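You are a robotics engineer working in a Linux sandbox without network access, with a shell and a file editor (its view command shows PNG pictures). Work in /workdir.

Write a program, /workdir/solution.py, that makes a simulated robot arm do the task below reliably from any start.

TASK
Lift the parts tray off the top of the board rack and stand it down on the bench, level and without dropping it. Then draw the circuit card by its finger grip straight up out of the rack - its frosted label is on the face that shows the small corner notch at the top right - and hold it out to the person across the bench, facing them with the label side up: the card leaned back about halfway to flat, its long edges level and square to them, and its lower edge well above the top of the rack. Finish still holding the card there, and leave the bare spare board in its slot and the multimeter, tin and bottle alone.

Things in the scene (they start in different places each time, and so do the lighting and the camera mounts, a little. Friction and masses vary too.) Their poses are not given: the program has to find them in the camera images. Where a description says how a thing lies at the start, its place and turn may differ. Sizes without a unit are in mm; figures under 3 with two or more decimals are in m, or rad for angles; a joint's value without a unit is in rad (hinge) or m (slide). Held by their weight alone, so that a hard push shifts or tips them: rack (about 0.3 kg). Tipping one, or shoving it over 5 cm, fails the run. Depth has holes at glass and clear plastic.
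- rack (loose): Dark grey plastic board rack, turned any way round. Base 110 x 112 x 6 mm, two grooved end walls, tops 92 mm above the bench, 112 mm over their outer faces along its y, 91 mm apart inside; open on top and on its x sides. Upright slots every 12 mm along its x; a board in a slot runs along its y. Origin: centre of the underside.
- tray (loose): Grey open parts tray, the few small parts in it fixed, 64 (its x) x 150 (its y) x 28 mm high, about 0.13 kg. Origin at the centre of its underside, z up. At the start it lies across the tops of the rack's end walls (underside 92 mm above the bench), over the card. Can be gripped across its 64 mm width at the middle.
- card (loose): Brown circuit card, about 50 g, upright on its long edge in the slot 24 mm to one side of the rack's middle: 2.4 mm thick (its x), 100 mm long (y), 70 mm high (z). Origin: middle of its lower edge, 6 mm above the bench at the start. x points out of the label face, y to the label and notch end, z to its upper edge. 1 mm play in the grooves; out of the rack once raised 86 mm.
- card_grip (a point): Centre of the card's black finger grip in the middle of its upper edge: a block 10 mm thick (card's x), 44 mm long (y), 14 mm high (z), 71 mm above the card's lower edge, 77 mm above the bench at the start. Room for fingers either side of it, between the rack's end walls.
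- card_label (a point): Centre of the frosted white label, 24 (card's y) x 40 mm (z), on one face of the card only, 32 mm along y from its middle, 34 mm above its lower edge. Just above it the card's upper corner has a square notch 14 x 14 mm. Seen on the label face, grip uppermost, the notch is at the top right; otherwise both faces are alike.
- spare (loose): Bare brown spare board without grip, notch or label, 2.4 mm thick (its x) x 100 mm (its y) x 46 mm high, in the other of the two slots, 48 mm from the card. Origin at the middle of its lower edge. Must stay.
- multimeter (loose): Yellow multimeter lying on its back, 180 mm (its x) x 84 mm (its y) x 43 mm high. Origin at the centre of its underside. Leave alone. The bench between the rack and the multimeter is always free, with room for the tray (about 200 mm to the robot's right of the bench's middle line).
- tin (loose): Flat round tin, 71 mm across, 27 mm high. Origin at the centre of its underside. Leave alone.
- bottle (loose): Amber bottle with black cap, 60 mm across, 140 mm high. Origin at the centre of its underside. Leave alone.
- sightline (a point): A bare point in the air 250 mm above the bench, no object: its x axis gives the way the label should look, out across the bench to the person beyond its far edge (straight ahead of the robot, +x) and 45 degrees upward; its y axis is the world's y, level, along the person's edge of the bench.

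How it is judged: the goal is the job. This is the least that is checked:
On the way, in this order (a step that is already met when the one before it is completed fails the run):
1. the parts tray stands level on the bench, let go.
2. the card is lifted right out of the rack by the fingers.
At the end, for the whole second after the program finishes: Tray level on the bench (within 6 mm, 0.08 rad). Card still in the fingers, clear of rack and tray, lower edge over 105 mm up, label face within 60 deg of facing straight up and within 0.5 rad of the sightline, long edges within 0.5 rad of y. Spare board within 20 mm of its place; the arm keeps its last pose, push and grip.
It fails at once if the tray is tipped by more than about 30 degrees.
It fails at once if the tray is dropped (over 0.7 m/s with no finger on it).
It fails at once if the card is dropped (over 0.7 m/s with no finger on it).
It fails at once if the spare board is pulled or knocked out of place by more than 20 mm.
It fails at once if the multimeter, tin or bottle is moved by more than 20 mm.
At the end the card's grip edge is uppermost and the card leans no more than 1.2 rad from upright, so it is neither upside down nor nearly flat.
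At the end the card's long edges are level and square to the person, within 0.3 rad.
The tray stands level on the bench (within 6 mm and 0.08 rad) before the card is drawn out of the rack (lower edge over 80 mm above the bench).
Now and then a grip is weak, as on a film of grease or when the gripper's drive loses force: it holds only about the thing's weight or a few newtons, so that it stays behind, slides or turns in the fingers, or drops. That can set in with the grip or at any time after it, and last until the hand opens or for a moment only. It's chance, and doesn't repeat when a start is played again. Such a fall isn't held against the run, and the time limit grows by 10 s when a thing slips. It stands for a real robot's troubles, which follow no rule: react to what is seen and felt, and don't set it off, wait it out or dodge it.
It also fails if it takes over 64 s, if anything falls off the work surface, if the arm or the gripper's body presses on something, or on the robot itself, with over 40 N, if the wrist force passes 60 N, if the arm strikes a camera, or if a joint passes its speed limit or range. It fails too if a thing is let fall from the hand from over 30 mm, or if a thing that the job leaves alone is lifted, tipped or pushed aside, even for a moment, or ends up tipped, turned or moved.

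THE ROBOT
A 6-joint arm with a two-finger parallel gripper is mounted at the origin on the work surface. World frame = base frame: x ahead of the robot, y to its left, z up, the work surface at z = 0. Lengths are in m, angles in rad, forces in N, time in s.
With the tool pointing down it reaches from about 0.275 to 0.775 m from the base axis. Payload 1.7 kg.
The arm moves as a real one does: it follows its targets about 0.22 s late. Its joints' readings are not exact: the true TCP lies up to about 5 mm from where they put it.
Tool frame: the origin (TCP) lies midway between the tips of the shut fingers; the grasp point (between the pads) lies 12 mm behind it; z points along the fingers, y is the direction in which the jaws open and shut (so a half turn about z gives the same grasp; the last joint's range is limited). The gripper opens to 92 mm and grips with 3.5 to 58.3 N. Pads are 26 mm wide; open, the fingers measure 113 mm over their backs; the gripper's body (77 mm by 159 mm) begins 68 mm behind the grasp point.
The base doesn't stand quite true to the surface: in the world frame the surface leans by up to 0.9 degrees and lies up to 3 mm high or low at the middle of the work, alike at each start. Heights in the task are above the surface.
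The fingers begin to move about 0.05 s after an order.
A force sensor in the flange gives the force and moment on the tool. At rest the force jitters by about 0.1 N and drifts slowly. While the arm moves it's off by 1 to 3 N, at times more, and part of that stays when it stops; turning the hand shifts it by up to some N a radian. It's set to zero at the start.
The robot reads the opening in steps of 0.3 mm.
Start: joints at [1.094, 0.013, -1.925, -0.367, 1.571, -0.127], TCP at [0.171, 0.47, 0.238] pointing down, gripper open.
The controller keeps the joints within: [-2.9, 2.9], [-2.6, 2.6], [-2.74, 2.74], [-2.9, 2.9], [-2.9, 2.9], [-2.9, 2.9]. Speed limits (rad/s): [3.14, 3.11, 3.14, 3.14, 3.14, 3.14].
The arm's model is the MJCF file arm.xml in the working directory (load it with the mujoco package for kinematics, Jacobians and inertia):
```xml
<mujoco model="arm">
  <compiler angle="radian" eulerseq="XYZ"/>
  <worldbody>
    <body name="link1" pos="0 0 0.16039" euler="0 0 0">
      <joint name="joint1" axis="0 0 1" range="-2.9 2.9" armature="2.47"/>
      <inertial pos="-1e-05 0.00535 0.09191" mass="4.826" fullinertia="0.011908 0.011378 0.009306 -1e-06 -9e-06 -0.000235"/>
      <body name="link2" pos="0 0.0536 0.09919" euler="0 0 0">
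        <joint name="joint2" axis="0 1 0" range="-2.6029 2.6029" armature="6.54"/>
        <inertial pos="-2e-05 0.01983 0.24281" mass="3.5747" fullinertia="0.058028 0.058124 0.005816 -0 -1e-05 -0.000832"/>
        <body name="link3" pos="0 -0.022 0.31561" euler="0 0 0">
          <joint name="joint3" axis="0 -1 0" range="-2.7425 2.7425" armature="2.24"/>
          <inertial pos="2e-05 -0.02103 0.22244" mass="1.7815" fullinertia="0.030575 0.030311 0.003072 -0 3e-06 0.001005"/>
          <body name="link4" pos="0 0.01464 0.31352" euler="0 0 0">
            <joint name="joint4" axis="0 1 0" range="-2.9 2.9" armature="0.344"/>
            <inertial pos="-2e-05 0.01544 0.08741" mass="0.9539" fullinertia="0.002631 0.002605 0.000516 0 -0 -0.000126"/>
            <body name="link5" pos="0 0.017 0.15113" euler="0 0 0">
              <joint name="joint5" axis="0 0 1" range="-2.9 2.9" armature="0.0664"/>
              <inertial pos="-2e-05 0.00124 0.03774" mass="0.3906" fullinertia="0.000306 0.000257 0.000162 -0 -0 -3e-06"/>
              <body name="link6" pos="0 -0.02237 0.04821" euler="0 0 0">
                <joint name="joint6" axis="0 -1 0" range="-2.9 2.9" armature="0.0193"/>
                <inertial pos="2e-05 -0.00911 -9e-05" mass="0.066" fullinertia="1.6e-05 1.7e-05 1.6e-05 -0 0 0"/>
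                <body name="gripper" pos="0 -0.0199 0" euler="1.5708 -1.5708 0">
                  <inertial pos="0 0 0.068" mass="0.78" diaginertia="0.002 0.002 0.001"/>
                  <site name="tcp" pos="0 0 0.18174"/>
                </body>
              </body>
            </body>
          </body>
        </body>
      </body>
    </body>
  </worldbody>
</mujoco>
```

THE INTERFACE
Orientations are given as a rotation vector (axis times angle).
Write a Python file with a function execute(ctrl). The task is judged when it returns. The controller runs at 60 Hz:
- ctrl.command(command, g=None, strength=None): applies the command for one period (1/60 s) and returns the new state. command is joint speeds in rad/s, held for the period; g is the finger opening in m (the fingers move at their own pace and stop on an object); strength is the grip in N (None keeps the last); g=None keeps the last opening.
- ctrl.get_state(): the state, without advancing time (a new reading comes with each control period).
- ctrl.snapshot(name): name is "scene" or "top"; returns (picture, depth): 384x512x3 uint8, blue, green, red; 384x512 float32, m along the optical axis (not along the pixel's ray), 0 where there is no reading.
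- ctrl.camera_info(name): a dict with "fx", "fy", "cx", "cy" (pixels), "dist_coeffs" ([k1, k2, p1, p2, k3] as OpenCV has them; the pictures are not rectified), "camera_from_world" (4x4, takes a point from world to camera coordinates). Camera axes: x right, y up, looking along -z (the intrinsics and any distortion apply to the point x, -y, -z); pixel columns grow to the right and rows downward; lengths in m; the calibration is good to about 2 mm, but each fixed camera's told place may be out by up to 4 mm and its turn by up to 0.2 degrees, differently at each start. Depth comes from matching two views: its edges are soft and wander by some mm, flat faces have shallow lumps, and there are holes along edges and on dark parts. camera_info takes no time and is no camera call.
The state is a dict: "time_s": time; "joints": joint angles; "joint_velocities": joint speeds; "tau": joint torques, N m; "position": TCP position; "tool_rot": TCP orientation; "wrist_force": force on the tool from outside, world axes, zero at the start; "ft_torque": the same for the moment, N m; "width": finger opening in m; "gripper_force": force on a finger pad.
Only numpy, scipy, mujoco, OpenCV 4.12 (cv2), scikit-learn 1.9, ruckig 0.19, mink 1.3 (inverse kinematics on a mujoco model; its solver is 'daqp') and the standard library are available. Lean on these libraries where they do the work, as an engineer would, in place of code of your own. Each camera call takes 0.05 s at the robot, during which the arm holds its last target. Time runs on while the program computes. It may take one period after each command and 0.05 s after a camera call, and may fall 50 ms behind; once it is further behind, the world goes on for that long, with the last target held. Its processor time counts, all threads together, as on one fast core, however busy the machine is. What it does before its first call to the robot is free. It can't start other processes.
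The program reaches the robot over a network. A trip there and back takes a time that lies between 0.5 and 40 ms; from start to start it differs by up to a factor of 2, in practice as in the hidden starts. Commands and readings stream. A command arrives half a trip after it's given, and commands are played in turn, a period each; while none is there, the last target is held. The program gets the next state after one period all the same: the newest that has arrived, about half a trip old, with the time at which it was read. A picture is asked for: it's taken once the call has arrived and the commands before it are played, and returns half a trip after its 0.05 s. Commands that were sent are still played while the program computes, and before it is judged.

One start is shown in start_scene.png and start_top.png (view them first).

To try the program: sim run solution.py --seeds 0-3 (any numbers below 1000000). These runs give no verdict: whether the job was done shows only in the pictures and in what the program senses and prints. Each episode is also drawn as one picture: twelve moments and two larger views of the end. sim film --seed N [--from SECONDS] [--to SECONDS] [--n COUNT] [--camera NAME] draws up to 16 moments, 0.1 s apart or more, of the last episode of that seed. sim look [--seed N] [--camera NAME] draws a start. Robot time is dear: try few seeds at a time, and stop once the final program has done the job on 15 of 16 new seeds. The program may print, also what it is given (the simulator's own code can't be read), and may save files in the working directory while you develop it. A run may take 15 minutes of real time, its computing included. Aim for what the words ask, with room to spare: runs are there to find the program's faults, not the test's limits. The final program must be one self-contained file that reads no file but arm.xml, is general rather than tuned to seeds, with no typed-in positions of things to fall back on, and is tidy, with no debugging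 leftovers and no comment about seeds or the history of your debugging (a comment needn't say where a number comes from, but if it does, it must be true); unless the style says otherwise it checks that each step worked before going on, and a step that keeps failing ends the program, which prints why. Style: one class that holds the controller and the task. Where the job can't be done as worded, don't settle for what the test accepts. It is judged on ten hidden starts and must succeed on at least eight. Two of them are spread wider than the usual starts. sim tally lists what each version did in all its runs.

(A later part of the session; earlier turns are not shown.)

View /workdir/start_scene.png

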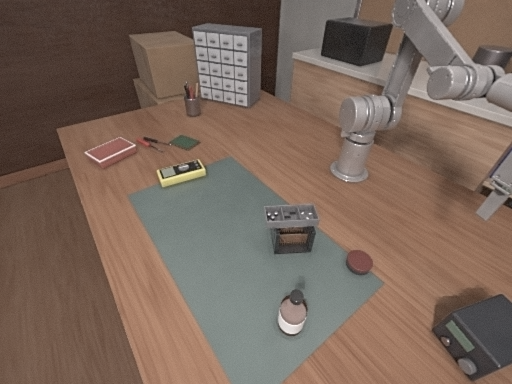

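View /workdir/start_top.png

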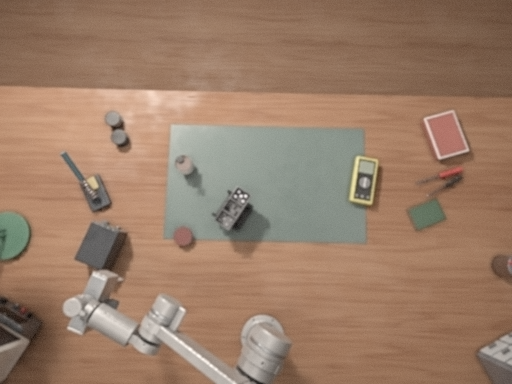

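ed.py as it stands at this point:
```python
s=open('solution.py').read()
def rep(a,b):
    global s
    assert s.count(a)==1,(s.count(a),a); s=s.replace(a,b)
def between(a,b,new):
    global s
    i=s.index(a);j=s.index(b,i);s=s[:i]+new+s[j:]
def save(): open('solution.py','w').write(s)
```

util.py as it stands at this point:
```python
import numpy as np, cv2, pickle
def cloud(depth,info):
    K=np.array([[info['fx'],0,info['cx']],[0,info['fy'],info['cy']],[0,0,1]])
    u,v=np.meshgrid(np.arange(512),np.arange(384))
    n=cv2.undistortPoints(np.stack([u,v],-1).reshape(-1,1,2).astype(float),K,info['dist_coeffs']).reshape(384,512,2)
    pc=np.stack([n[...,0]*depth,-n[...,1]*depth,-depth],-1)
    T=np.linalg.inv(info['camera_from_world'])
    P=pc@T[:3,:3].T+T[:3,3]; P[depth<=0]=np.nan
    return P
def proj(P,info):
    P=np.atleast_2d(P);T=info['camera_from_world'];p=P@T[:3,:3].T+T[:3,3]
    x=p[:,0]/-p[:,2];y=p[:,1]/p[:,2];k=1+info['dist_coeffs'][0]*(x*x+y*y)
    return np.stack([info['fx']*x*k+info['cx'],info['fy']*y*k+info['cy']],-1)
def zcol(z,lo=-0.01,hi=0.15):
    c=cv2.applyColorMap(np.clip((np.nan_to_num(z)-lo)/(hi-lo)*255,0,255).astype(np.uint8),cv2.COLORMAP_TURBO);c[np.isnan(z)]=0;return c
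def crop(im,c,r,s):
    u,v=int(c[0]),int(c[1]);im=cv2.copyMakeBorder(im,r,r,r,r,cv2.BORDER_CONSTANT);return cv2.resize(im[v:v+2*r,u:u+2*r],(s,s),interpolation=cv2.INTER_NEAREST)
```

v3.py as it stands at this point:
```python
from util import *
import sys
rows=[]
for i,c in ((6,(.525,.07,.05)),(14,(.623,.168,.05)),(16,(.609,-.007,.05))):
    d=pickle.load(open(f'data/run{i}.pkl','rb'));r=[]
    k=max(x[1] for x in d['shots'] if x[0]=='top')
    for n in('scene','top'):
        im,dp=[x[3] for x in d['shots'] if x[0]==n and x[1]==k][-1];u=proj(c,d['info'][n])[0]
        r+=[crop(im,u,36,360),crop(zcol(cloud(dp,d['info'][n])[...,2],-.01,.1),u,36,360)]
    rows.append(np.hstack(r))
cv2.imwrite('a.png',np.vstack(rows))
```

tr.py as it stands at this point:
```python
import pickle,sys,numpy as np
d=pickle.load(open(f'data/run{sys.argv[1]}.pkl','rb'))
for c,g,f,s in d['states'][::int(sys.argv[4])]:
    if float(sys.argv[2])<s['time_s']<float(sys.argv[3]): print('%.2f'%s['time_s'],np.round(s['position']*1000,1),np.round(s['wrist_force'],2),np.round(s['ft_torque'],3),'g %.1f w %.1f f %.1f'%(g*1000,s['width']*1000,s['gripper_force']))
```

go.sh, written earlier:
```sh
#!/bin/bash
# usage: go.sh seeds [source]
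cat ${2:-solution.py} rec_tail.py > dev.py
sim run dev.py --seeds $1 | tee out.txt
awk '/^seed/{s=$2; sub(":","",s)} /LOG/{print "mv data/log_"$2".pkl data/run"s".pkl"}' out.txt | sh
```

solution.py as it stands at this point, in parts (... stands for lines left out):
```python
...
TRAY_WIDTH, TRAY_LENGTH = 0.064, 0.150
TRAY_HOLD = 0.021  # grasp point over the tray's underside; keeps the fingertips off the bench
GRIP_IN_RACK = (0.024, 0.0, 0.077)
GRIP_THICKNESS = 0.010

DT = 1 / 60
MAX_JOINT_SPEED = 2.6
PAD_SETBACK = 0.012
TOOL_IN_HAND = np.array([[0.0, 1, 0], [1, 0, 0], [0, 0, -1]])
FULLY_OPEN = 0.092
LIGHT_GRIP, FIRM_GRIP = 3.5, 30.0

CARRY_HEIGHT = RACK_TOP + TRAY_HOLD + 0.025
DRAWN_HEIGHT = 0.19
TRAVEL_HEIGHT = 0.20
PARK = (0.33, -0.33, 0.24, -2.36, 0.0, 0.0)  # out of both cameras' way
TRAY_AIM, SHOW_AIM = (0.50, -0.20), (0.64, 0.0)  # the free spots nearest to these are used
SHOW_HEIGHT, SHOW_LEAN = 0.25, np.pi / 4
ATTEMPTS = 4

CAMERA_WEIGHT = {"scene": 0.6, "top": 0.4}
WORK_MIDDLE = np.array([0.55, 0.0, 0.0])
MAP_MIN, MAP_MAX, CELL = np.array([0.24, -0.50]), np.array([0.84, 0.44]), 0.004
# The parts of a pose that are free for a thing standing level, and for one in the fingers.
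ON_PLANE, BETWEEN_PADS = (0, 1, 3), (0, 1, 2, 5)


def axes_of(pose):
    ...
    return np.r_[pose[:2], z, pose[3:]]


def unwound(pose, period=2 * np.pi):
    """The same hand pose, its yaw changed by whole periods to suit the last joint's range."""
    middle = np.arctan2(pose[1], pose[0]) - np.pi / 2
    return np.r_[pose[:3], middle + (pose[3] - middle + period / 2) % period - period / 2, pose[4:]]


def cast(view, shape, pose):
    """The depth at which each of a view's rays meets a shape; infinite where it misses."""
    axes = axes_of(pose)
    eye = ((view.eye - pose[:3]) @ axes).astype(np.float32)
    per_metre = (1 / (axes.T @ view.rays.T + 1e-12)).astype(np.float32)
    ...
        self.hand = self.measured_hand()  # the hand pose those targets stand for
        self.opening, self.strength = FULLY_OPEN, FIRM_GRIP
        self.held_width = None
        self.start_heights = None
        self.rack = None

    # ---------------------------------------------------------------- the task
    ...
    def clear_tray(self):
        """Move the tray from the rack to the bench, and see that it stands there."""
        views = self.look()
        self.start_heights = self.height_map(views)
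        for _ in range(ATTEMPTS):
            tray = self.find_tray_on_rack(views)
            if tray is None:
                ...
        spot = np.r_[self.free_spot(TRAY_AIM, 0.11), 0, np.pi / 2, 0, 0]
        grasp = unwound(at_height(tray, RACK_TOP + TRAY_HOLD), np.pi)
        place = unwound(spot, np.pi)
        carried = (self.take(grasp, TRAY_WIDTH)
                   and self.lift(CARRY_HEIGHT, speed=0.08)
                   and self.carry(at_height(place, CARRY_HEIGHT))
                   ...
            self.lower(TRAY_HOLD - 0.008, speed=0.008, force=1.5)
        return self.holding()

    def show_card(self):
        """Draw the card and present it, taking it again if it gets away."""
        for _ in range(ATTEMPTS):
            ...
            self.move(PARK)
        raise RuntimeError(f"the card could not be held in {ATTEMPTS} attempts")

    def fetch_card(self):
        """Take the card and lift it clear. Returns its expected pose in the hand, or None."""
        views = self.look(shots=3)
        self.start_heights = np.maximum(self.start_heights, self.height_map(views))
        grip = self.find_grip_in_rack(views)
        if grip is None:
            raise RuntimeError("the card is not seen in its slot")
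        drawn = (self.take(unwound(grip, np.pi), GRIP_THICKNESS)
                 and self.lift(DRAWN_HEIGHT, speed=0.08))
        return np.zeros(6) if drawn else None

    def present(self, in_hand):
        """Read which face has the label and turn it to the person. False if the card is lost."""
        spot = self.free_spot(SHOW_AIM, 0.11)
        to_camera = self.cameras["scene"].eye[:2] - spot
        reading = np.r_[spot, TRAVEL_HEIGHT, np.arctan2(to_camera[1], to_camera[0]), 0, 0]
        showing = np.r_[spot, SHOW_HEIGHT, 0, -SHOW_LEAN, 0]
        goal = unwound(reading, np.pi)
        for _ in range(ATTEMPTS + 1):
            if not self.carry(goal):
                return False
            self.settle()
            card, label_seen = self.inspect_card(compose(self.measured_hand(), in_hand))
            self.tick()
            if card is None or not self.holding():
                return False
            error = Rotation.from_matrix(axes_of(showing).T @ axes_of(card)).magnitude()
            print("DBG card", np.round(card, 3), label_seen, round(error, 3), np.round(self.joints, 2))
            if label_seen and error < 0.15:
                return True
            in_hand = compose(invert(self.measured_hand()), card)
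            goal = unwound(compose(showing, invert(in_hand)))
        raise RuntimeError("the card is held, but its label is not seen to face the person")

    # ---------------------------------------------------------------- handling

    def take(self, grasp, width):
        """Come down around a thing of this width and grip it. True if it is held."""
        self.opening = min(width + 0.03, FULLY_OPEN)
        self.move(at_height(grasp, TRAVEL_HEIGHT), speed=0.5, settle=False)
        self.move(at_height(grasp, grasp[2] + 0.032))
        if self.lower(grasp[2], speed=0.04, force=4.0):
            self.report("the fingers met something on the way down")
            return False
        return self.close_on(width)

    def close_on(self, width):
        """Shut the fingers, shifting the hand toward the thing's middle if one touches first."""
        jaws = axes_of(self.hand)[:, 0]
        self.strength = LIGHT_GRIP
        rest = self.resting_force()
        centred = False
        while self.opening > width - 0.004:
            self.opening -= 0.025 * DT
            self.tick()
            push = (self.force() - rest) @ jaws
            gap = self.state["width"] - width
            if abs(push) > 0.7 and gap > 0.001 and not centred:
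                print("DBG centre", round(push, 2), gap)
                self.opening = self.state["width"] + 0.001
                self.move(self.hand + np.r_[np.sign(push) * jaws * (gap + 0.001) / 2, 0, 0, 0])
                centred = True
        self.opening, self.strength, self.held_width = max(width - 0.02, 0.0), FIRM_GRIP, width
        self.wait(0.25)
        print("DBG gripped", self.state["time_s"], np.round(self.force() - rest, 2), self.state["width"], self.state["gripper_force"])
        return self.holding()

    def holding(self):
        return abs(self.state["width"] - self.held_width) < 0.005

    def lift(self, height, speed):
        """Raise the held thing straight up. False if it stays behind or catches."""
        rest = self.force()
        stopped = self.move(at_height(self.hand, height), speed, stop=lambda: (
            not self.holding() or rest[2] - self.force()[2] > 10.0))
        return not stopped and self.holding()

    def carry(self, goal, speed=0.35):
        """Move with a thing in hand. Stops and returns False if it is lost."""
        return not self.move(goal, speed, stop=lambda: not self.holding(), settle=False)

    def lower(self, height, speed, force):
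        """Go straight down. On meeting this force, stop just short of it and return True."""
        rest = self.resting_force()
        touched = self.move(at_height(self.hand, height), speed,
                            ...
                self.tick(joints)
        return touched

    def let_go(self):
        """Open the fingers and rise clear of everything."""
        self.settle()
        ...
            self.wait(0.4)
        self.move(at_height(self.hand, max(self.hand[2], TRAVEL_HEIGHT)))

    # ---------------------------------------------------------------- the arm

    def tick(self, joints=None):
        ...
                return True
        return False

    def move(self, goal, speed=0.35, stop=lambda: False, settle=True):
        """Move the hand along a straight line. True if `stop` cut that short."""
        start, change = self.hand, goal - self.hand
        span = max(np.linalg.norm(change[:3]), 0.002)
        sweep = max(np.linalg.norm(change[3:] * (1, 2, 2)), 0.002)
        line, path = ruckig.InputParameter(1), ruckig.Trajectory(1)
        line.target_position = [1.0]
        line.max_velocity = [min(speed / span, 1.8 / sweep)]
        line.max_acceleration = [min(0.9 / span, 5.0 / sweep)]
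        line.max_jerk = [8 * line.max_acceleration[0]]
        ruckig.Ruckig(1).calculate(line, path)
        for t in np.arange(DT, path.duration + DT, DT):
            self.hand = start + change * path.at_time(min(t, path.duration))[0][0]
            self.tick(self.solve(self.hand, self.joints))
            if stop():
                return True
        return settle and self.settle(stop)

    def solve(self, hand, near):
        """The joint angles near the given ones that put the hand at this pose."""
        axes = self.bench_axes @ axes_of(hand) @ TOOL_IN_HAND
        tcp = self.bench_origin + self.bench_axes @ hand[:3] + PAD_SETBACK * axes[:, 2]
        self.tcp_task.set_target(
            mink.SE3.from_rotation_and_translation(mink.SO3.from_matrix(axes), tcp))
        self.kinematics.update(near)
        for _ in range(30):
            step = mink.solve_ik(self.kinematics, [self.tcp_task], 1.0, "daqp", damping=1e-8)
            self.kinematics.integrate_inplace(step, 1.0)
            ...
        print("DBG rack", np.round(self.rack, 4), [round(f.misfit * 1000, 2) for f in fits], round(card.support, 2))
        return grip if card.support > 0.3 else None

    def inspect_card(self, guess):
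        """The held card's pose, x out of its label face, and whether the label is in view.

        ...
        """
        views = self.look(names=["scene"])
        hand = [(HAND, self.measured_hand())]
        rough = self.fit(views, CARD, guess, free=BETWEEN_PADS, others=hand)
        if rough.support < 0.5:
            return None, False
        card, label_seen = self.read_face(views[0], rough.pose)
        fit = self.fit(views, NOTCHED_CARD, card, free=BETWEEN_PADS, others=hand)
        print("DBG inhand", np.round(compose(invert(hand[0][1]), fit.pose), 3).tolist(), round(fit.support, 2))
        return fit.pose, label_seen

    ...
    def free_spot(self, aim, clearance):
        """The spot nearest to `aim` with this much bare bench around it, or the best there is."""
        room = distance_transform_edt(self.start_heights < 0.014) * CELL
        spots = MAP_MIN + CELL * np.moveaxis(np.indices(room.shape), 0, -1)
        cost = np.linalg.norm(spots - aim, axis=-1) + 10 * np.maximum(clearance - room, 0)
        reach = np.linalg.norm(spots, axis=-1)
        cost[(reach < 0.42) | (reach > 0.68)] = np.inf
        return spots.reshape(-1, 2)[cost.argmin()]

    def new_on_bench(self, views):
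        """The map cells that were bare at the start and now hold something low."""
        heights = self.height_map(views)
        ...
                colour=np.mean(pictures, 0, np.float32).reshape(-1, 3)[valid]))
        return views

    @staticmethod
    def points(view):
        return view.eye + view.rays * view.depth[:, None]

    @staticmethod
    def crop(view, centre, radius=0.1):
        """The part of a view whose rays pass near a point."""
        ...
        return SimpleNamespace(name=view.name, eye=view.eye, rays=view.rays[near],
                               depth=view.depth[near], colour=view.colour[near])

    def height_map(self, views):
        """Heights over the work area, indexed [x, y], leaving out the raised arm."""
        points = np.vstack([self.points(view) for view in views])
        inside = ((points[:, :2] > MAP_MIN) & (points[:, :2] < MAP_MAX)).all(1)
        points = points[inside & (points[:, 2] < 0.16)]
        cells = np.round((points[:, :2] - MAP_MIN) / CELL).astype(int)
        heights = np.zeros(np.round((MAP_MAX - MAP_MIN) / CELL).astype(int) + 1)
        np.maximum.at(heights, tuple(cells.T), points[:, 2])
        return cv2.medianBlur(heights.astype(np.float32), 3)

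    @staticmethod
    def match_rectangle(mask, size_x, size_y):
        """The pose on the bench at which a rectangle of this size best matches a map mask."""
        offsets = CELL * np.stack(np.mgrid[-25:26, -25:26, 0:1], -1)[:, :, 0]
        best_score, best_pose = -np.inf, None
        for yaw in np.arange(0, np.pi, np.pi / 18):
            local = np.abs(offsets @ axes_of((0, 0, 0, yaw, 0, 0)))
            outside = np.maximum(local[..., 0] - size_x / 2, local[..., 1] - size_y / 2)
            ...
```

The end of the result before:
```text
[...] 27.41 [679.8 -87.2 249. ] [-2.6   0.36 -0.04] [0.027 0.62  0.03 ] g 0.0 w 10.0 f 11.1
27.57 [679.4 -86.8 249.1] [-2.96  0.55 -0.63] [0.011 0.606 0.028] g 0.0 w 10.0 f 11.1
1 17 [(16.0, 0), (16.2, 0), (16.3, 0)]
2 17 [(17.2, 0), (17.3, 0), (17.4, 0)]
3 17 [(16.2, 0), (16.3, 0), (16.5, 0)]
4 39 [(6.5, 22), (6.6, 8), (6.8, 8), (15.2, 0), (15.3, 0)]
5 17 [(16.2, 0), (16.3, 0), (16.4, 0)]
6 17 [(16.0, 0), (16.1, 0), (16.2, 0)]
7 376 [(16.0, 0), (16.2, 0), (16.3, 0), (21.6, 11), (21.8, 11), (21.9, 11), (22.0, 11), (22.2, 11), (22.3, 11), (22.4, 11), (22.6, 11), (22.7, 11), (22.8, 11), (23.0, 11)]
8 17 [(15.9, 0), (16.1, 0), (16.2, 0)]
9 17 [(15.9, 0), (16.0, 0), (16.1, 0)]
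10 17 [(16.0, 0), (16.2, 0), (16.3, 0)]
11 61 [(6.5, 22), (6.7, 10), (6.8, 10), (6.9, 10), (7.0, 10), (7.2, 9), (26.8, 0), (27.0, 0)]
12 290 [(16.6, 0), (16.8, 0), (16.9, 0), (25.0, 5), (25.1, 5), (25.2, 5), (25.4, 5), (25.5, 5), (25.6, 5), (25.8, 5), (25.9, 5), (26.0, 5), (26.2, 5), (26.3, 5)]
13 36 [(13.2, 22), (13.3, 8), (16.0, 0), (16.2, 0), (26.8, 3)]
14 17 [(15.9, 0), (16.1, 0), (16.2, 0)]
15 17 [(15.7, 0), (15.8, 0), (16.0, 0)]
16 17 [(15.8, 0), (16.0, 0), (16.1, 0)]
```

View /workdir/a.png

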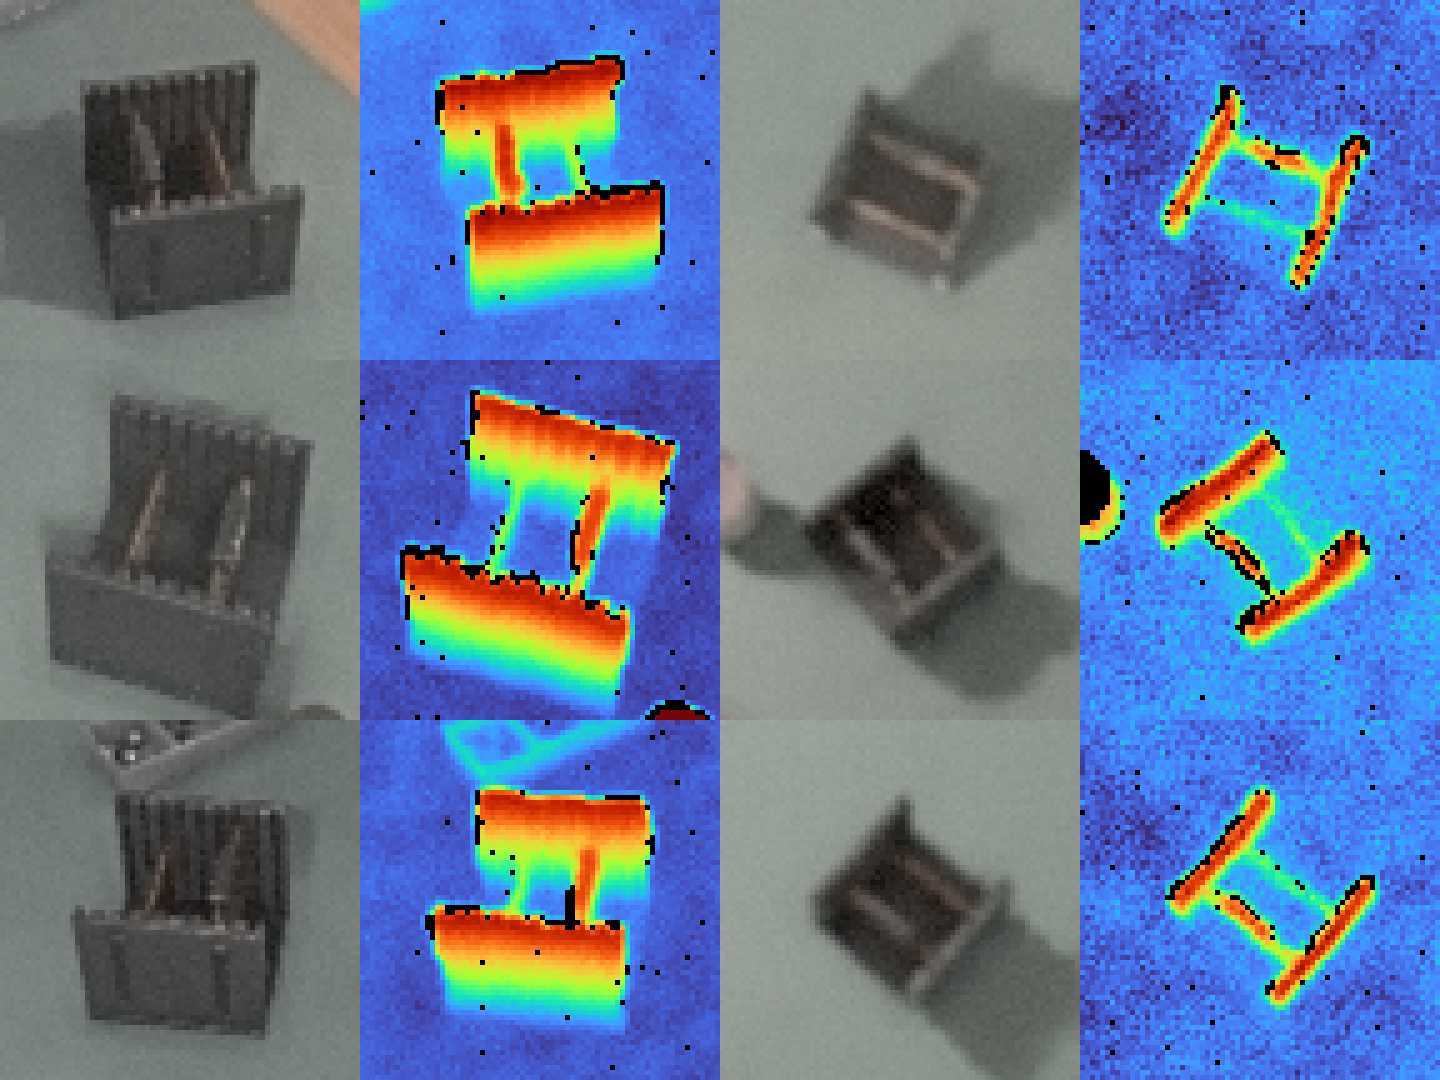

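```bash
cd /workdir; sim tally; cp solution.py v2_solution.py; python3 - <<'E'
from ed import *
import ed
rep('GRIP_THICKNESS = 0.010\n','''GRIP_THICKNESS, GRIP_LENGTH = 0.010, 0.044
CARD_HEIGHT, CARD_LENGTH = 0.070, 0.100
GRIP_FROM_MIDDLE = 0.036
''')
rep('LIGHT_GRIP, FIRM_GRIP = 3.5, 30.0','''LIGHT_GRIP, FIRM_GRIP, HARD_GRIP = 3.5, 25.0, 55.0
WRIST_RANGE = 2.8''')
rep('CARRY_HEIGHT = RACK_TOP + TRAY_HOLD + 0.025\n','''CARRY_HEIGHT = RACK_TOP + TRAY_HOLD + 0.035
IN_GROOVES_HEIGHT = 0.15  # with its grip below this, the card is still guided by its slot
''')
rep('ATTEMPTS = 4\n','''# A card picked up off the bench lies across the fingers. These are the places from which the arm
# can show it, with the hand before its label face and with the hand behind it.
SHOW_HAND_BEFORE, SHOW_HAND_BEHIND = (0.54, 0.0, 0.25), (0.66, 0.0, 0.40)
ATTEMPTS = 4
''')
rep('''        self.start_heights = None
''','''        self.known_heights = self.known_redness = None  # maps of the bench and what stands on it
''')
rep('''        self.start_heights = self.height_map(views)
''','''        self.known_heights, self.known_redness = self.height_map(views), self.redness_map(views)
''')
between('        carried = (self.take','    def show_card','''        carried = (self.pick_up(grasp, TRAY_WIDTH, CARRY_HEIGHT, way_back=np.inf)
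                   and self.carry(at_height(place, CARRY_HEIGHT))
                   and self.set_down(TRAY_HOLD))
        return spot if carried else None

''')
between('    def fetch_card','    def close_on','''    def fetch_card(self):
        """Take the card and lift it clear. Returns its expected pose in the hand, or None."""
        views = self.look(shots=3)
        grip = self.find_grip_in_rack(views)
        if grip is None:
            return self.fetch_fallen_card(views)
        self.known_heights = np.maximum(self.known_heights, self.height_map(views))
        drawn = self.pick_up(unwound(grip, np.pi), GRIP_THICKNESS, DRAWN_HEIGHT,
                             way_back=IN_GROOVES_HEIGHT)
        return np.zeros(6) if drawn else None

    def fetch_fallen_card(self, views):
        """Pick the card up off the bench by the ends of its grip; returns as fetch_card does."""
        card = self.find_fallen_card(views)
        if card is None:
            raise RuntimeError("the card is seen neither in its slot nor flat on the bench")
        self.report("the card lies on the bench; picking it up by the ends of its grip")
        to_grip = axes_of(card)[:, 2]
        grasp = unwound(np.r_[card[:2], PAD_SETBACK + GRIP_THICKNESS / 2,
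                              np.arctan2(to_grip[1], to_grip[0]) + np.pi / 2, 0, 0])
        if not self.hand_fits(grasp, self.height_map(views)):
            raise RuntimeError("the fallen card lies too close to another thing for the hand")
        lifted = self.pick_up(grasp, GRIP_LENGTH, TRAVEL_HEIGHT, way_back=np.inf, by_touch=True)
        return compose(invert(grasp), card) if lifted else None

    def present(self, in_hand):
        """Read which face has the label and turn it to the person. False if the card is lost."""
        spot = self.free_spot(SHOW_AIM, 0.11)
        to_camera = self.cameras["scene"].eye[:2] - spot
        reading = np.r_[spot, TRAVEL_HEIGHT, np.arctan2(to_camera[1], to_camera[0]), 0, 0]
        for attempt in range(ATTEMPTS + 1):
            label_to_wrist = round(axes_of(in_hand)[2, 0])
            place = {0: (*spot, SHOW_HEIGHT), 1: SHOW_HAND_BEFORE, -1: SHOW_HAND_BEHIND}
            showing = np.r_[place[label_to_wrist], 0, -SHOW_LEAN, 0]
            if attempt == 0 and label_to_wrist == 0:
                goal = unwound(reading, np.pi)
            else:
                goal = unwound(compose(showing, invert(in_hand)))
            if not self.carry(goal):
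                return False
            self.settle()
            card, label_seen = self.inspect_card(compose(self.measured_hand(), in_hand))
            self.wait(0.05)
            if not self.holding():
                return False
            error = Rotation.from_matrix(axes_of(showing).T @ axes_of(card)).magnitude()
            print("DBG card", np.round(card, 3).tolist(), label_seen, round(error, 3), np.round(self.joints, 2))
            if label_seen and error < 0.12:
                return True
            in_hand = compose(invert(self.measured_hand()), card)
        raise RuntimeError("the card is held, but its label is not seen to face the person")

    # ---------------------------------------------------------------- handling

    def pick_up(self, grasp, width, height, way_back, by_touch=False):
        """Grip a thing of this width and raise it straight to `height`. True if it comes along.

        If the grip weakens or the thing snags with the hand below `way_back`, the thing is put
        back and gripped afresh. With `by_touch` the fingertips go down until they are stopped.
        """
        self.opening = min(width + 0.03, FULLY_OPEN)
        self.move(at_height(grasp, TRAVEL_HEIGHT), speed=0.5, settle=False)
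        self.move(at_height(grasp, grasp[2] + 0.032))
        for _ in range(ATTEMPTS):
            if self.lower(grasp[2] + (0.010 if by_touch else 0.0), speed=0.04, force=4.0):
                self.report("the fingers met something on the way down")
                return False
            if by_touch:
                self.lower(grasp[2] - 0.008, speed=0.008, force=1.5)
            if not self.close_on(width):
                return False
            floor = self.hand[2]
            if self.lift(height, way_back):
                return True
            if not self.holding():
                return False
            self.report("the grip is unsound; gripping afresh")
            if self.hand[2] > floor and not self.set_down(floor):
                return False
            self.open_fingers()
        return False

''')
between('    def lift(','    def carry','''    def grip_is_weak(self):
        return self.state["gripper_force"] < 0.7 * FIRM_GRIP

    def lift(self, height, way_back):
        """Raise the held thing straight up. False if it is lost or had better be put back."""
        rest = self.force()

        def trouble():
            unsound = self.grip_is_weak() or rest[2] - self.force()[2] > 10.0
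            return self.grip_lost() or (unsound and self.hand[2] < way_back)

        return not (trouble() or self.move(at_height(self.hand, height), 0.08, stop=trouble))

''')
rep('''    def grip_is_weak''','''    def grip_lost(self):
        """Watch the grip on the move: squeeze harder if it weakens, and say if the thing is gone."""
        if self.holding() and self.grip_is_weak() and self.strength == FIRM_GRIP:
            self.report("the grip has weakened; squeezing harder")
            self.strength = HARD_GRIP
        return not self.holding()

    def grip_is_weak''')
rep('stop=lambda: not self.holding(), settle=False)\n','''stop=self.grip_lost, settle=False)

    def set_down(self, height):
        """Lower the held thing until its support is felt, at about this height of the hand."""
        if not self.carry(at_height(self.hand, min(self.hand[2], height + 0.035)), speed=0.2):
            return False
        self.settle()
        if self.lower(min(self.hand[2], height + 0.010), speed=0.03, force=3.0):
            self.report("the thing has shifted in the fingers; letting its support level it")
            self.strength = LIGHT_GRIP
            self.lower(height + 0.004, speed=0.015, force=12.0)
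        else:
            self.lower(height - 0.008, speed=0.008, force=1.5)
        return self.holding()
''')
between('    def let_go','    # ---------------------------------------------------------------- the arm','''    def open_fingers(self):
        if self.held_width is not None:
            self.opening, self.held_width = min(self.held_width + 0.03, FULLY_OPEN), None
            self.wait(0.4)

    def let_go(self):
        """Open the fingers and rise clear of everything."""
        self.settle()
        self.open_fingers()
        self.move(at_height(self.hand, max(self.hand[2], TRAVEL_HEIGHT)))

''')
between('    def move(self','    def solve','''    def move(self, goal, speed=0.35, stop=lambda: False, settle=True):
        """Move the hand along a straight line. True if `stop` cut that short."""
        if min(axes_of(self.hand)[2, 2], axes_of(goal)[2, 2]) < 0:
            self.swing(goal)
            return stop()
        start, change = self.hand, goal - self.hand
        span = max(np.linalg.norm(change[:3]), 0.002)
        sweep = max(np.linalg.norm(change[3:] * (1, 2, 2)), 0.002)
        for share in ramp(min(speed / span, 1.8 / sweep), min(0.9 / span, 5.0 / sweep)):
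            self.hand = start + change * share
            self.tick(self.solve(self.hand, self.joints))
            if stop():
                return True
        return settle and self.settle(stop)

    def swing(self, goal):
        """Move in joint space, since turning the hand over passes the wrist's singularity."""
        start = self.joints
        near = np.r_[start[:4], np.copysign(np.pi / 2, axes_of(goal)[2, 2]), 0.0]
        change = self.solve(goal, near) - start
        sweep = max(np.abs(change).max(), 0.002)
        for share in ramp(1.4 / sweep, 3.0 / sweep):
            self.tick(start + change * share)
        self.hand = np.array(goal)

''')
rep('def cast(view','''def ramp(speed, acceleration):
    """A jerk-limited passage from 0 to 1, one value per control period."""
    line, path = ruckig.InputParameter(1), ruckig.Trajectory(1)
    line.target_position, line.max_velocity = [1.0], [speed]
    line.max_acceleration, line.max_jerk = [acceleration], [8 * acceleration]
    ruckig.Ruckig(1).calculate(line, path)
    times = np.minimum(np.arange(DT, path.duration + DT, DT), path.duration)
    return [path.at_time(t)[0][0] for t in times]


def cast(view''')
between('def unwound','def ramp','''def unwound(pose, period=2 * np.pi):
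    """A hand pose with its yaw changed by whole periods, then kept to the last joint's range."""
    heading = np.arctan2(pose[1], pose[0]) - np.arcsin(WRIST_OFFSET / np.hypot(*pose[:2]))
    middle = heading - np.pi / 2
    twist = (pose[3] - middle + period / 2) % period - period / 2
    return np.r_[pose[:3], middle + np.clip(twist, -WRIST_RANGE, WRIST_RANGE), pose[4:]]


''')
rep('WRIST_RANGE = 2.8','''WRIST_RANGE = 2.85
WRIST_OFFSET = 0.063  # sideways, from the plane that the first joint turns''')
between('        rough = self.fit(views, CARD','        print("DBG inhand"','''        # The pads leave the card free to turn only about the line between them.
        pivot = np.abs(axes_of(self.hand)[:, 0] @ axes_of(guess)).argmax()
        free = (0, 1, 2, 5 - pivot)
        rough = self.fit(views, CARD, guess, free, hand)
        if rough.support < 0.5:
            return guess, False
        card, label_seen = self.read_face(views[0], rough.pose)
        fit = self.fit(views, NOTCHED_CARD, card, free, hand)
''')
rep('''# The parts of a pose that are free for a thing standing level, and for one in the fingers.
ON_PLANE, BETWEEN_PADS = (0, 1, 3), (0, 1, 2, 5)
''','''MAP_SHAPE = tuple(np.round((MAP_MAX - MAP_MIN) / CELL).astype(int) + 1)
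MAP_SPOTS = MAP_MIN + CELL * np.moveaxis(np.indices(MAP_SHAPE), 0, -1)
ON_PLANE = (0, 1, 3)  # the parts of a pose that are free for a thing standing level
''')
rep('    def inspect_card','''    def find_fallen_card(self, views):
        """The pose of the card lying flat, x out of its label face, or None.

        It is too thin for the depth to outline, so it is found where the bench has turned brown.
        """
        bare = (self.known_heights < 0.014) & (self.known_redness > 0)
        brown = bare & (self.redness_map(views) > self.known_redness + 0.2)
        guess = self.match_rectangle(brown, CARD_HEIGHT, CARD_LENGTH)
        patch = MAP_SPOTS[brown & (np.linalg.norm(MAP_SPOTS - guess[:2], axis=-1) < 0.07)]
        print("DBG patch", len(patch) * CELL ** 2, guess)
        if len(patch) * CELL ** 2 < 0.5 * CARD_HEIGHT * CARD_LENGTH:
            return None
        middle, (first, second), angle = cv2.minAreaRect(np.float32(patch))
        across = np.radians(angle) + (np.pi / 2 if first > second else 0.0)
        # It rests on its lower edge and on its grip, which may be along either long side.
        lying = [compose(np.r_[middle, 0.003, yaw, 0.06 - np.pi / 2, 0],
                         (0, 0, GRIP_FROM_MIDDLE, 0, 0, 0)) for yaw in (across, across + np.pi)]
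        fits = [self.fit(views, CARD, pose, free=[]) for pose in lying]
        print("DBG lying", middle, first, second, across, [(round(f.misfit * 1000, 3), round(f.support, 2)) for f in fits])
        card = min(fits, key=lambda fit: fit.misfit)
        return self.read_face(views[0], card.pose)[0] if card.support > 0.8 else None

    def inspect_card''')
between('        spots = MAP_MIN','    def new_on_bench','''        cost = np.linalg.norm(MAP_SPOTS - aim, axis=-1) + 10 * np.maximum(clearance - room, 0)
        reach = np.linalg.norm(MAP_SPOTS, axis=-1)
        cost[(reach < 0.42) | (reach > 0.68)] = np.inf
        return MAP_SPOTS.reshape(-1, 2)[cost.argmin()]

    @staticmethod
    def hand_fits(grasp, heights):
        """Whether the open fingers and the gripper's body have room, down at the bench."""
        offsets = np.abs((MAP_SPOTS - grasp[:2]) @ axes_of(grasp)[:2, :2])
        under_fingers = heights[(offsets < (0.052, 0.018)).all(-1)]
        under_body = heights[(offsets < (0.088, 0.046)).all(-1)]
        return under_fingers.max() < 0.022 and under_body.max() < 0.075

''')
between('    def height_map','    @staticmethod\n    def match_rectangle','''    def height_map(self, views):
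        return self.bench_map(views, [self.points(view)[:, 2] for view in views])

    def redness_map(self, views):
        return self.bench_map(views, [view.colour[:, 2] / (view.colour[:, 1] + 1) for view in views])

    def bench_map(self, views, values):
        """The largest of the pixels' values in each map cell, leaving out the raised arm."""
        points = np.vstack([self.points(view) for view in views])
        kept = ((points[:, :2] > MAP_MIN) & (points[:, :2] < MAP_MAX)).all(1) & (points[:, 2] < 0.16)
        cells = np.round((points[kept, :2] - MAP_MIN) / CELL).astype(int)
        grid = np.zeros(MAP_SHAPE, np.float32)
        np.maximum.at(grid, tuple(cells.T), np.concatenate(values, dtype=np.float32)[kept])
        return cv2.medianBlur(grid, 3)

''')
ed.s=ed.s.replace('start_heights','known_heights')
save()
E
cat > inj_card.py <<'E'

# test only: open the fingers once so that the card lands on the bench
_present = CardPresenter.present
def present(self, in_hand):
    if not hasattr(self, "done"):
        self.done = True
        spot = self.free_spot(SHOW_AIM, 0.11)
        self.carry(unwound(np.r_[spot, TRAVEL_HEIGHT, 1.2, 0, 0], np.pi))
        self.opening = 0.02; self.wait(0.3); self.opening = 0; self.wait(0.5)
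        return False
    return _present(self, in_hand)
CardPresenter.present = present
E
cat solution.py inj_card.py > t.py; ./go.sh 14-15 t.py
```

```text
version 1, grab.py: 6 runs, on seeds 0-5; peak wrist force 0 N, highest fall 0 mm, largest shift of a thing to be left alone 0 mm
version 2, dev.py: 2 runs, on seeds 0-1; peak wrist force 40 N, highest fall 0 mm, largest shift of a thing to be left alone 2 mm
version 3, dev.py: 4 runs, on seeds 1-4; peak wrist force 6 N, highest fall 0 mm, largest shift of a thing to be left alone 2 mm
version 4, dev.py: 12 runs, on seeds 5-16; peak wrist force 6 N, highest fall 0 mm, largest shift of a thing to be left alone 3 mm
The program as it stands hasn't run.
seed 14: stopped at 64.00 s: out of time (64.0 s, 0.73 s of it while the program computed)
  peaks (forces smoothed over 0.04 s; joint_speed as a share of its limit): {'wrist_N': 18.34, 'joint_speed': 0.45}
  printed:
    DBG tray [ 0.6225  0.1711  0.092   2.2446 -0.      0.    ] 0.95
    DBG centre 0.9 0.009943999999999995
    DBG gripped 7.1083 [-0.67  0.25 -0.01] 0.06396 5.725120380520821
      7.1 s  the grip has weakened; squeezing harder
      7.1 s  the grip is unsound; gripping afresh
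    DBG gripped 9.4583 [ 0.23 -0.34  0.02] 0.06396 24.998407065868378
    DBG touch 16.2417 [ 0.5    -0.2     0.0229 -1.5708  0.      0.    ]
    DBG stands [ 0.4986 -0.1979 -0.0016  1.5757 -0.      0.0172] 0.97
     18.7 s  the tray stands on the bench
    DBG rack [ 0.623   0.1679  0.      2.2841 -0.      0.    ] [np.float64(4.98), np.float64(6.22)] 0.73
    DBG centre 0.91 0.008408
    DBG gripped 25.8667 [-0.39  0.58 -0.47] 0.009984 24.99972492456436
     29.8 s  the card is not safely in the fingers; looking for it
    DBG rack [ 0.6217  0.1686  0.      2.2959 -0.      0.    ] [np.float64(5.47), np.float64(5.58)] 0.11
    DBG patch 0.004416 [ 0.608      -0.032       0.          1.04719755  0.          0.        ]
    DBG lying (0.6155999898910522, -0.03479999303817749) 0.06260992586612701 0.08049842715263367 1.1071495018129982 [(np.float64(2.86), np.float64(1.0)), (np.float64(3.512), np.float64(1.0))]
    DBG label [228.      235.66667 248.     ] [101.16667  118.333336 143.      ] 0.21
     32.6 s  the card lies on the bench; picking it up by the ends of its grip
    DBG touch 38.675 [ 0.5995 -0.0669  0.0194 -0.4636  0.      0.    ]
    DBG centre 0.79 0.029944
    DBG gripped 41.725 [-2.12  1.37  7.08] 0.024648 5.5742616962015745
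     41.7 s  the card is not safely in the fingers; looking for it
    DBG rack [ 0.6216  0.1686  0.      2.2889 -0.      0.    ] [np.float64(5.57), np.float64(5.66)] 0.1
    DBG patch 0.004304 [ 0.612      -0.028       0.          1.04719755  0.          0.        ]
    DBG lying (0.6175999641418457, -0.03320000320672989) 0.06451047956943512 0.0720999464392662 1.2490451881164284 [(np.float64(3.044), np.float64(1.0)), (np.float64(3.73), np.float64(1.0))]
    DBG label [196.33333 208.      227.     ] [103.666664 119.       138.66667 ] 0.12
     46.6 s  the card lies on the bench; picking it up by the ends of its grip
    DBG touch 52.8083 [ 0.6062 -0.0673  0.0191 -0.3218  0.      0.    ]
    DBG centre 0.71 0.029944
    DBG gripped 55.5583 [ 1.02  0.68 -5.11] 0.042744 24.99980206863256
    DBG label [ 98.5 117.  150.5] [ 87.5 105.  134.5] 0.0
    DBG inhand [-0.007, -0.0, -0.012, 1.571, -1.506, 0.0] 0.95
    DBG card [0.661, -0.006, 0.402, -2.949, 0.793, 0.0] False 3.006 [-0.19  0.28 -1.85  0.24 -1.86  0.26]
    LOG a0c5db
seed 15: ran (62.64 s, 0.88 s of it while the program computed)
  peaks (forces smoothed over 0.04 s; joint_speed as a share of its limit): {'wrist_N': 4.25, 'joint_speed': 0.51}
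  printed:
    DBG tray [ 0.4801  0.1213  0.092  -0.0272 -0.      0.    ] 0.93
    DBG gripped 6.3417 [0.35 0.   0.29] 0.06396 24.999293982982635
    DBG touch 12.925 [ 0.5    -0.2     0.0232 -1.5708  0.      0.    ]
    DBG stands [ 4.9530e-01 -1.9700e-01 -1.5000e-03  1.5698e+00 -0.0000e+00  8.3000e-03] 0.95
     15.3 s  the tray stands on the bench
    DBG rack [ 0.4853  0.1136  0.      3.1249 -0.      0.    ] [np.float64(7.57), np.float64(5.03)] 0.94
    DBG gripped 21.825 [ 0.33 -0.26 -0.37] 0.009984 24.99659389257431
     26.2 s  the card is not safely in the fingers; looking for it
    DBG rack [ 0.4831  0.1138  0.     -0.0251 -0.      0.    ] [np.float64(6.76), np.float64(6.6)] 0.49
    DBG gripped 35.6417 [0.29 0.11 0.2 ] 0.000312 0.0
     35.6 s  the card is not safely in the fingers; looking for it
    DBG rack [ 0.483   0.1138  0.     -0.0295 -0.      0.    ] [np.float64(6.78), np.float64(6.95)] 0.5
    DBG gripped 46.375 [-0.12  0.09 -0.23] 0.000312 0.0
     46.4 s  the card is not safely in the fingers; looking for it
    DBG rack [ 0.483   0.1137  0.     -0.0236 -0.      0.    ] [np.float64(6.69), np.float64(6.84)] 0.49
    DBG gripped 57.1083 [ 0.02 -0.12  0.1 ] 0.000312 0.0
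     57.1 s  the card is not safely in the fingers; looking for it
     61.2 s  stopped: the card could not be held in 4 attempts
    LOG e58e54
seed 14 drawn, picture: /workdir/pics/film_26_14.png
seed 15 drawn, picture: /workdir/pics/film_26_15.png
2 run
```

View /workdir/pics/film_26_14.png

```bash
cd /workdir; cp data/run14.pkl data/runD14.pkl; cp data/run15.pkl data/runD15.pkl; cat > v3.py <<'E'
from util import *
rows=[]
for i,j,c in (('D14',3,(.615,-.035,0)),('D14',4,(.615,-.035,0)),('D15',3,(.63,0,0))):
    d=pickle.load(open(f'data/run{i}.pkl','rb'));r=[]
    ks=sorted({x[1] for x in d['shots'] if x[0]=='top'});print(ks);k=ks[j-1]
    for n in('scene','top'):
        L=[x[3] for x in d['shots'] if x[0]==n and x[1]==k];im=np.mean([l[0] for l in L],0).astype('uint8');dp=np.median([l[1] for l in L],0);u=proj(c,d['info'][n])[0]
        z=cloud(dp,d['info'][n])[...,2];z-=np.nanmedian(crop(z,u,30,60))
        r+=[crop(im,u,30,360),crop(zcol(z,-.004,.012),u,30,360)]
    rows.append(np.hstack(r))
cv2.imwrite('a.png',np.vstack(rows))
E
python3 v3.py; python3 tr.py 14 38.4 42 8
```

View /workdir/a.png

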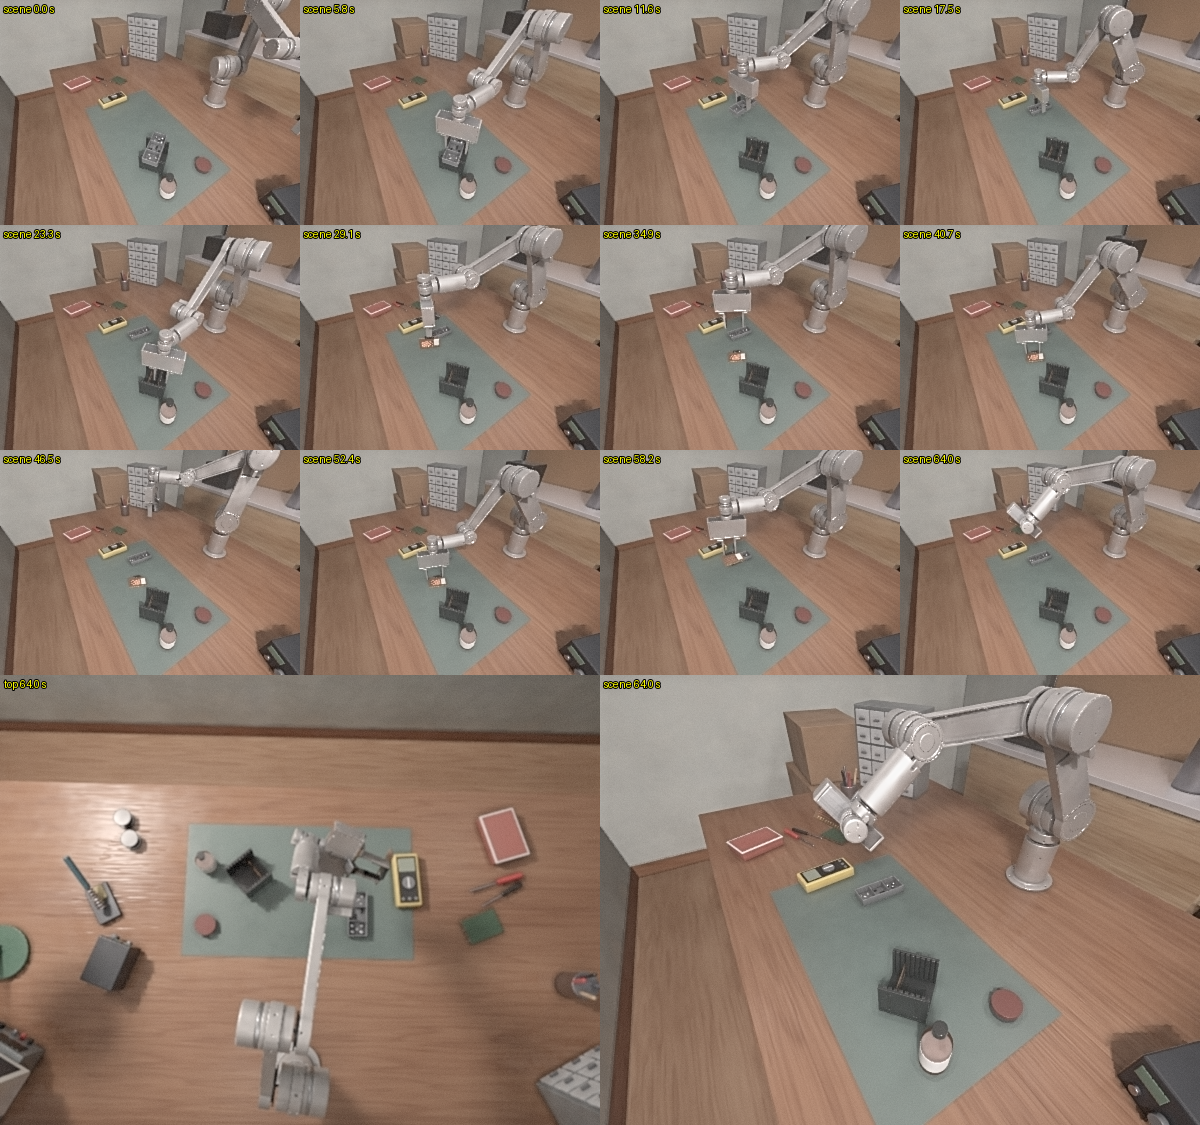

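```text
[0, 1084, 1879, 2692]
[0, 1084, 1879, 2692]
[0, 883, 1661, 2278, 2894]
38.46 [599.9 -66.8  12. ] [0.64 0.16 0.03] [ 0.01  -0.008  0.001] g 74.0 w 73.9 f 0.0
38.59 [599.9 -66.8  11. ] [0.33 0.38 0.21] [ 0.003  0.027 -0.004] g 74.0 w 73.9 f 0.0
38.73 [600.3 -66.9  10.4] [-0.86 -0.16  3.64] [-0.038  0.274  0.009] g 74.0 w 73.9 f 1.6
38.86 [600.5 -66.9  10.4] [-1.08 -0.21  4.39] [0.019 0.308 0.007] g 74.0 w 73.9 f 1.9
38.99 [600.4 -66.9  10.3] [ 0.17 -1.35  5.12] [-0.142  0.017  0.017] g 73.6 w 73.9 f 2.5
39.12 [600.1 -66.8  10.3] [ 0.61 -0.36  2.14] [ 0.024 -0.076  0.016] g 74.9 w 74.6 f 1.2
39.26 [600.4 -66.9  10.6] [-0.5   0.4  -0.25] [0.058 0.066 0.003] g 74.9 w 74.9 f 0.3
39.39 [607.1 -69.   13.9] [-0.47 -0.09 -0.2 ] [0.008 0.002 0.005] g 74.9 w 74.9 f 0.0
39.52 [612.4 -72.1  13.4] [-0.36  0.06  2.48] [0.012 0.207 0.019] g 74.9 w 74.9 f 1.0
39.66 [613.8 -73.3  13. ] [-1.36  0.78  5.47] [ 0.229  0.515 -0.01 ] g 74.9 w 74.9 f 2.8
39.79 [614.3 -73.6  13. ] [-1.06  0.39  5.1 ] [ 0.219  0.489 -0.009] g 74.9 w 74.9 f 2.7
39.92 [614.4 -73.7  13. ] [-1.84  0.79  4.75] [ 0.215  0.496 -0.006] g 74.9 w 74.9 f 2.7
40.06 [614.4 -73.7  13. ] [-1.56  0.88  4.87] [ 0.217  0.547 -0.011] g 74.9 w 74.9 f 2.8
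40.19 [614.4 -73.7  13. ] [-1.17  0.44  4.95] [0.177 0.483 0.014] g 72.0 w 74.3 f 2.7
40.33 [614.5 -73.7  13. ] [-1.15  0.52  4.76] [ 0.168  0.481 -0.001] g 68.7 w 71.1 f 2.7
40.46 [614.5 -73.7  13. ] [-1.29  0.58  4.85] [ 0.177  0.466 -0.004] g 65.4 w 67.7 f 2.6
40.59 [614.4 -73.7  13. ] [-1.44  0.56  4.88] [0.172 0.461 0.001] g 62.0 w 64.6 f 2.6
40.73 [614.4 -73.7  12.9] [-1.46  0.47  4.87] [0.16  0.465 0.001] g 58.7 w 61.2 f 2.6
40.86 [614.5 -73.7  13. ] [-1.49  0.46  4.79] [0.158 0.44  0.016] g 55.4 w 57.7 f 2.6
40.99 [614.5 -73.7  12.9] [-1.66  0.33  5.39] [0.156 0.491 0.009] g 52.0 w 54.6 f 2.8
41.12 [614.4 -73.7  12.9] [-1.57  0.88  5.1 ] [ 0.152  0.46  -0.004] g 48.7 w 51.2 f 2.8
41.26 [614.5 -73.7  12.9] [-1.43  0.81  4.98] [0.165 0.447 0.009] g 45.4 w 47.7 f 2.8
41.39 [614.4 -73.7  12.9] [-1.73  0.63  4.84] [0.157 0.415 0.005] g 42.0 w 44.6 f 2.7
41.52 [614.5 -73.7  13. ] [-3.88  0.71 10.18] [ 0.062  0.787 -0.005] g 24.0 w 41.2 f 6.0
41.66 [616.  -74.3  14.3] [-2.96  1.06 10.69] [0.231 0.769 0.003] g 24.0 w 26.2 f 5.6
41.79 [616.  -74.2  14.3] [-3.23  1.34 10.82] [0.236 0.808 0.004] g 24.0 w 24.3 f 5.6
41.92 [616.  -74.2  14.3] [-3.48  1.33 11.29] [ 0.252  0.84  -0.018] g 24.0 w 24.0 f 5.6
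```

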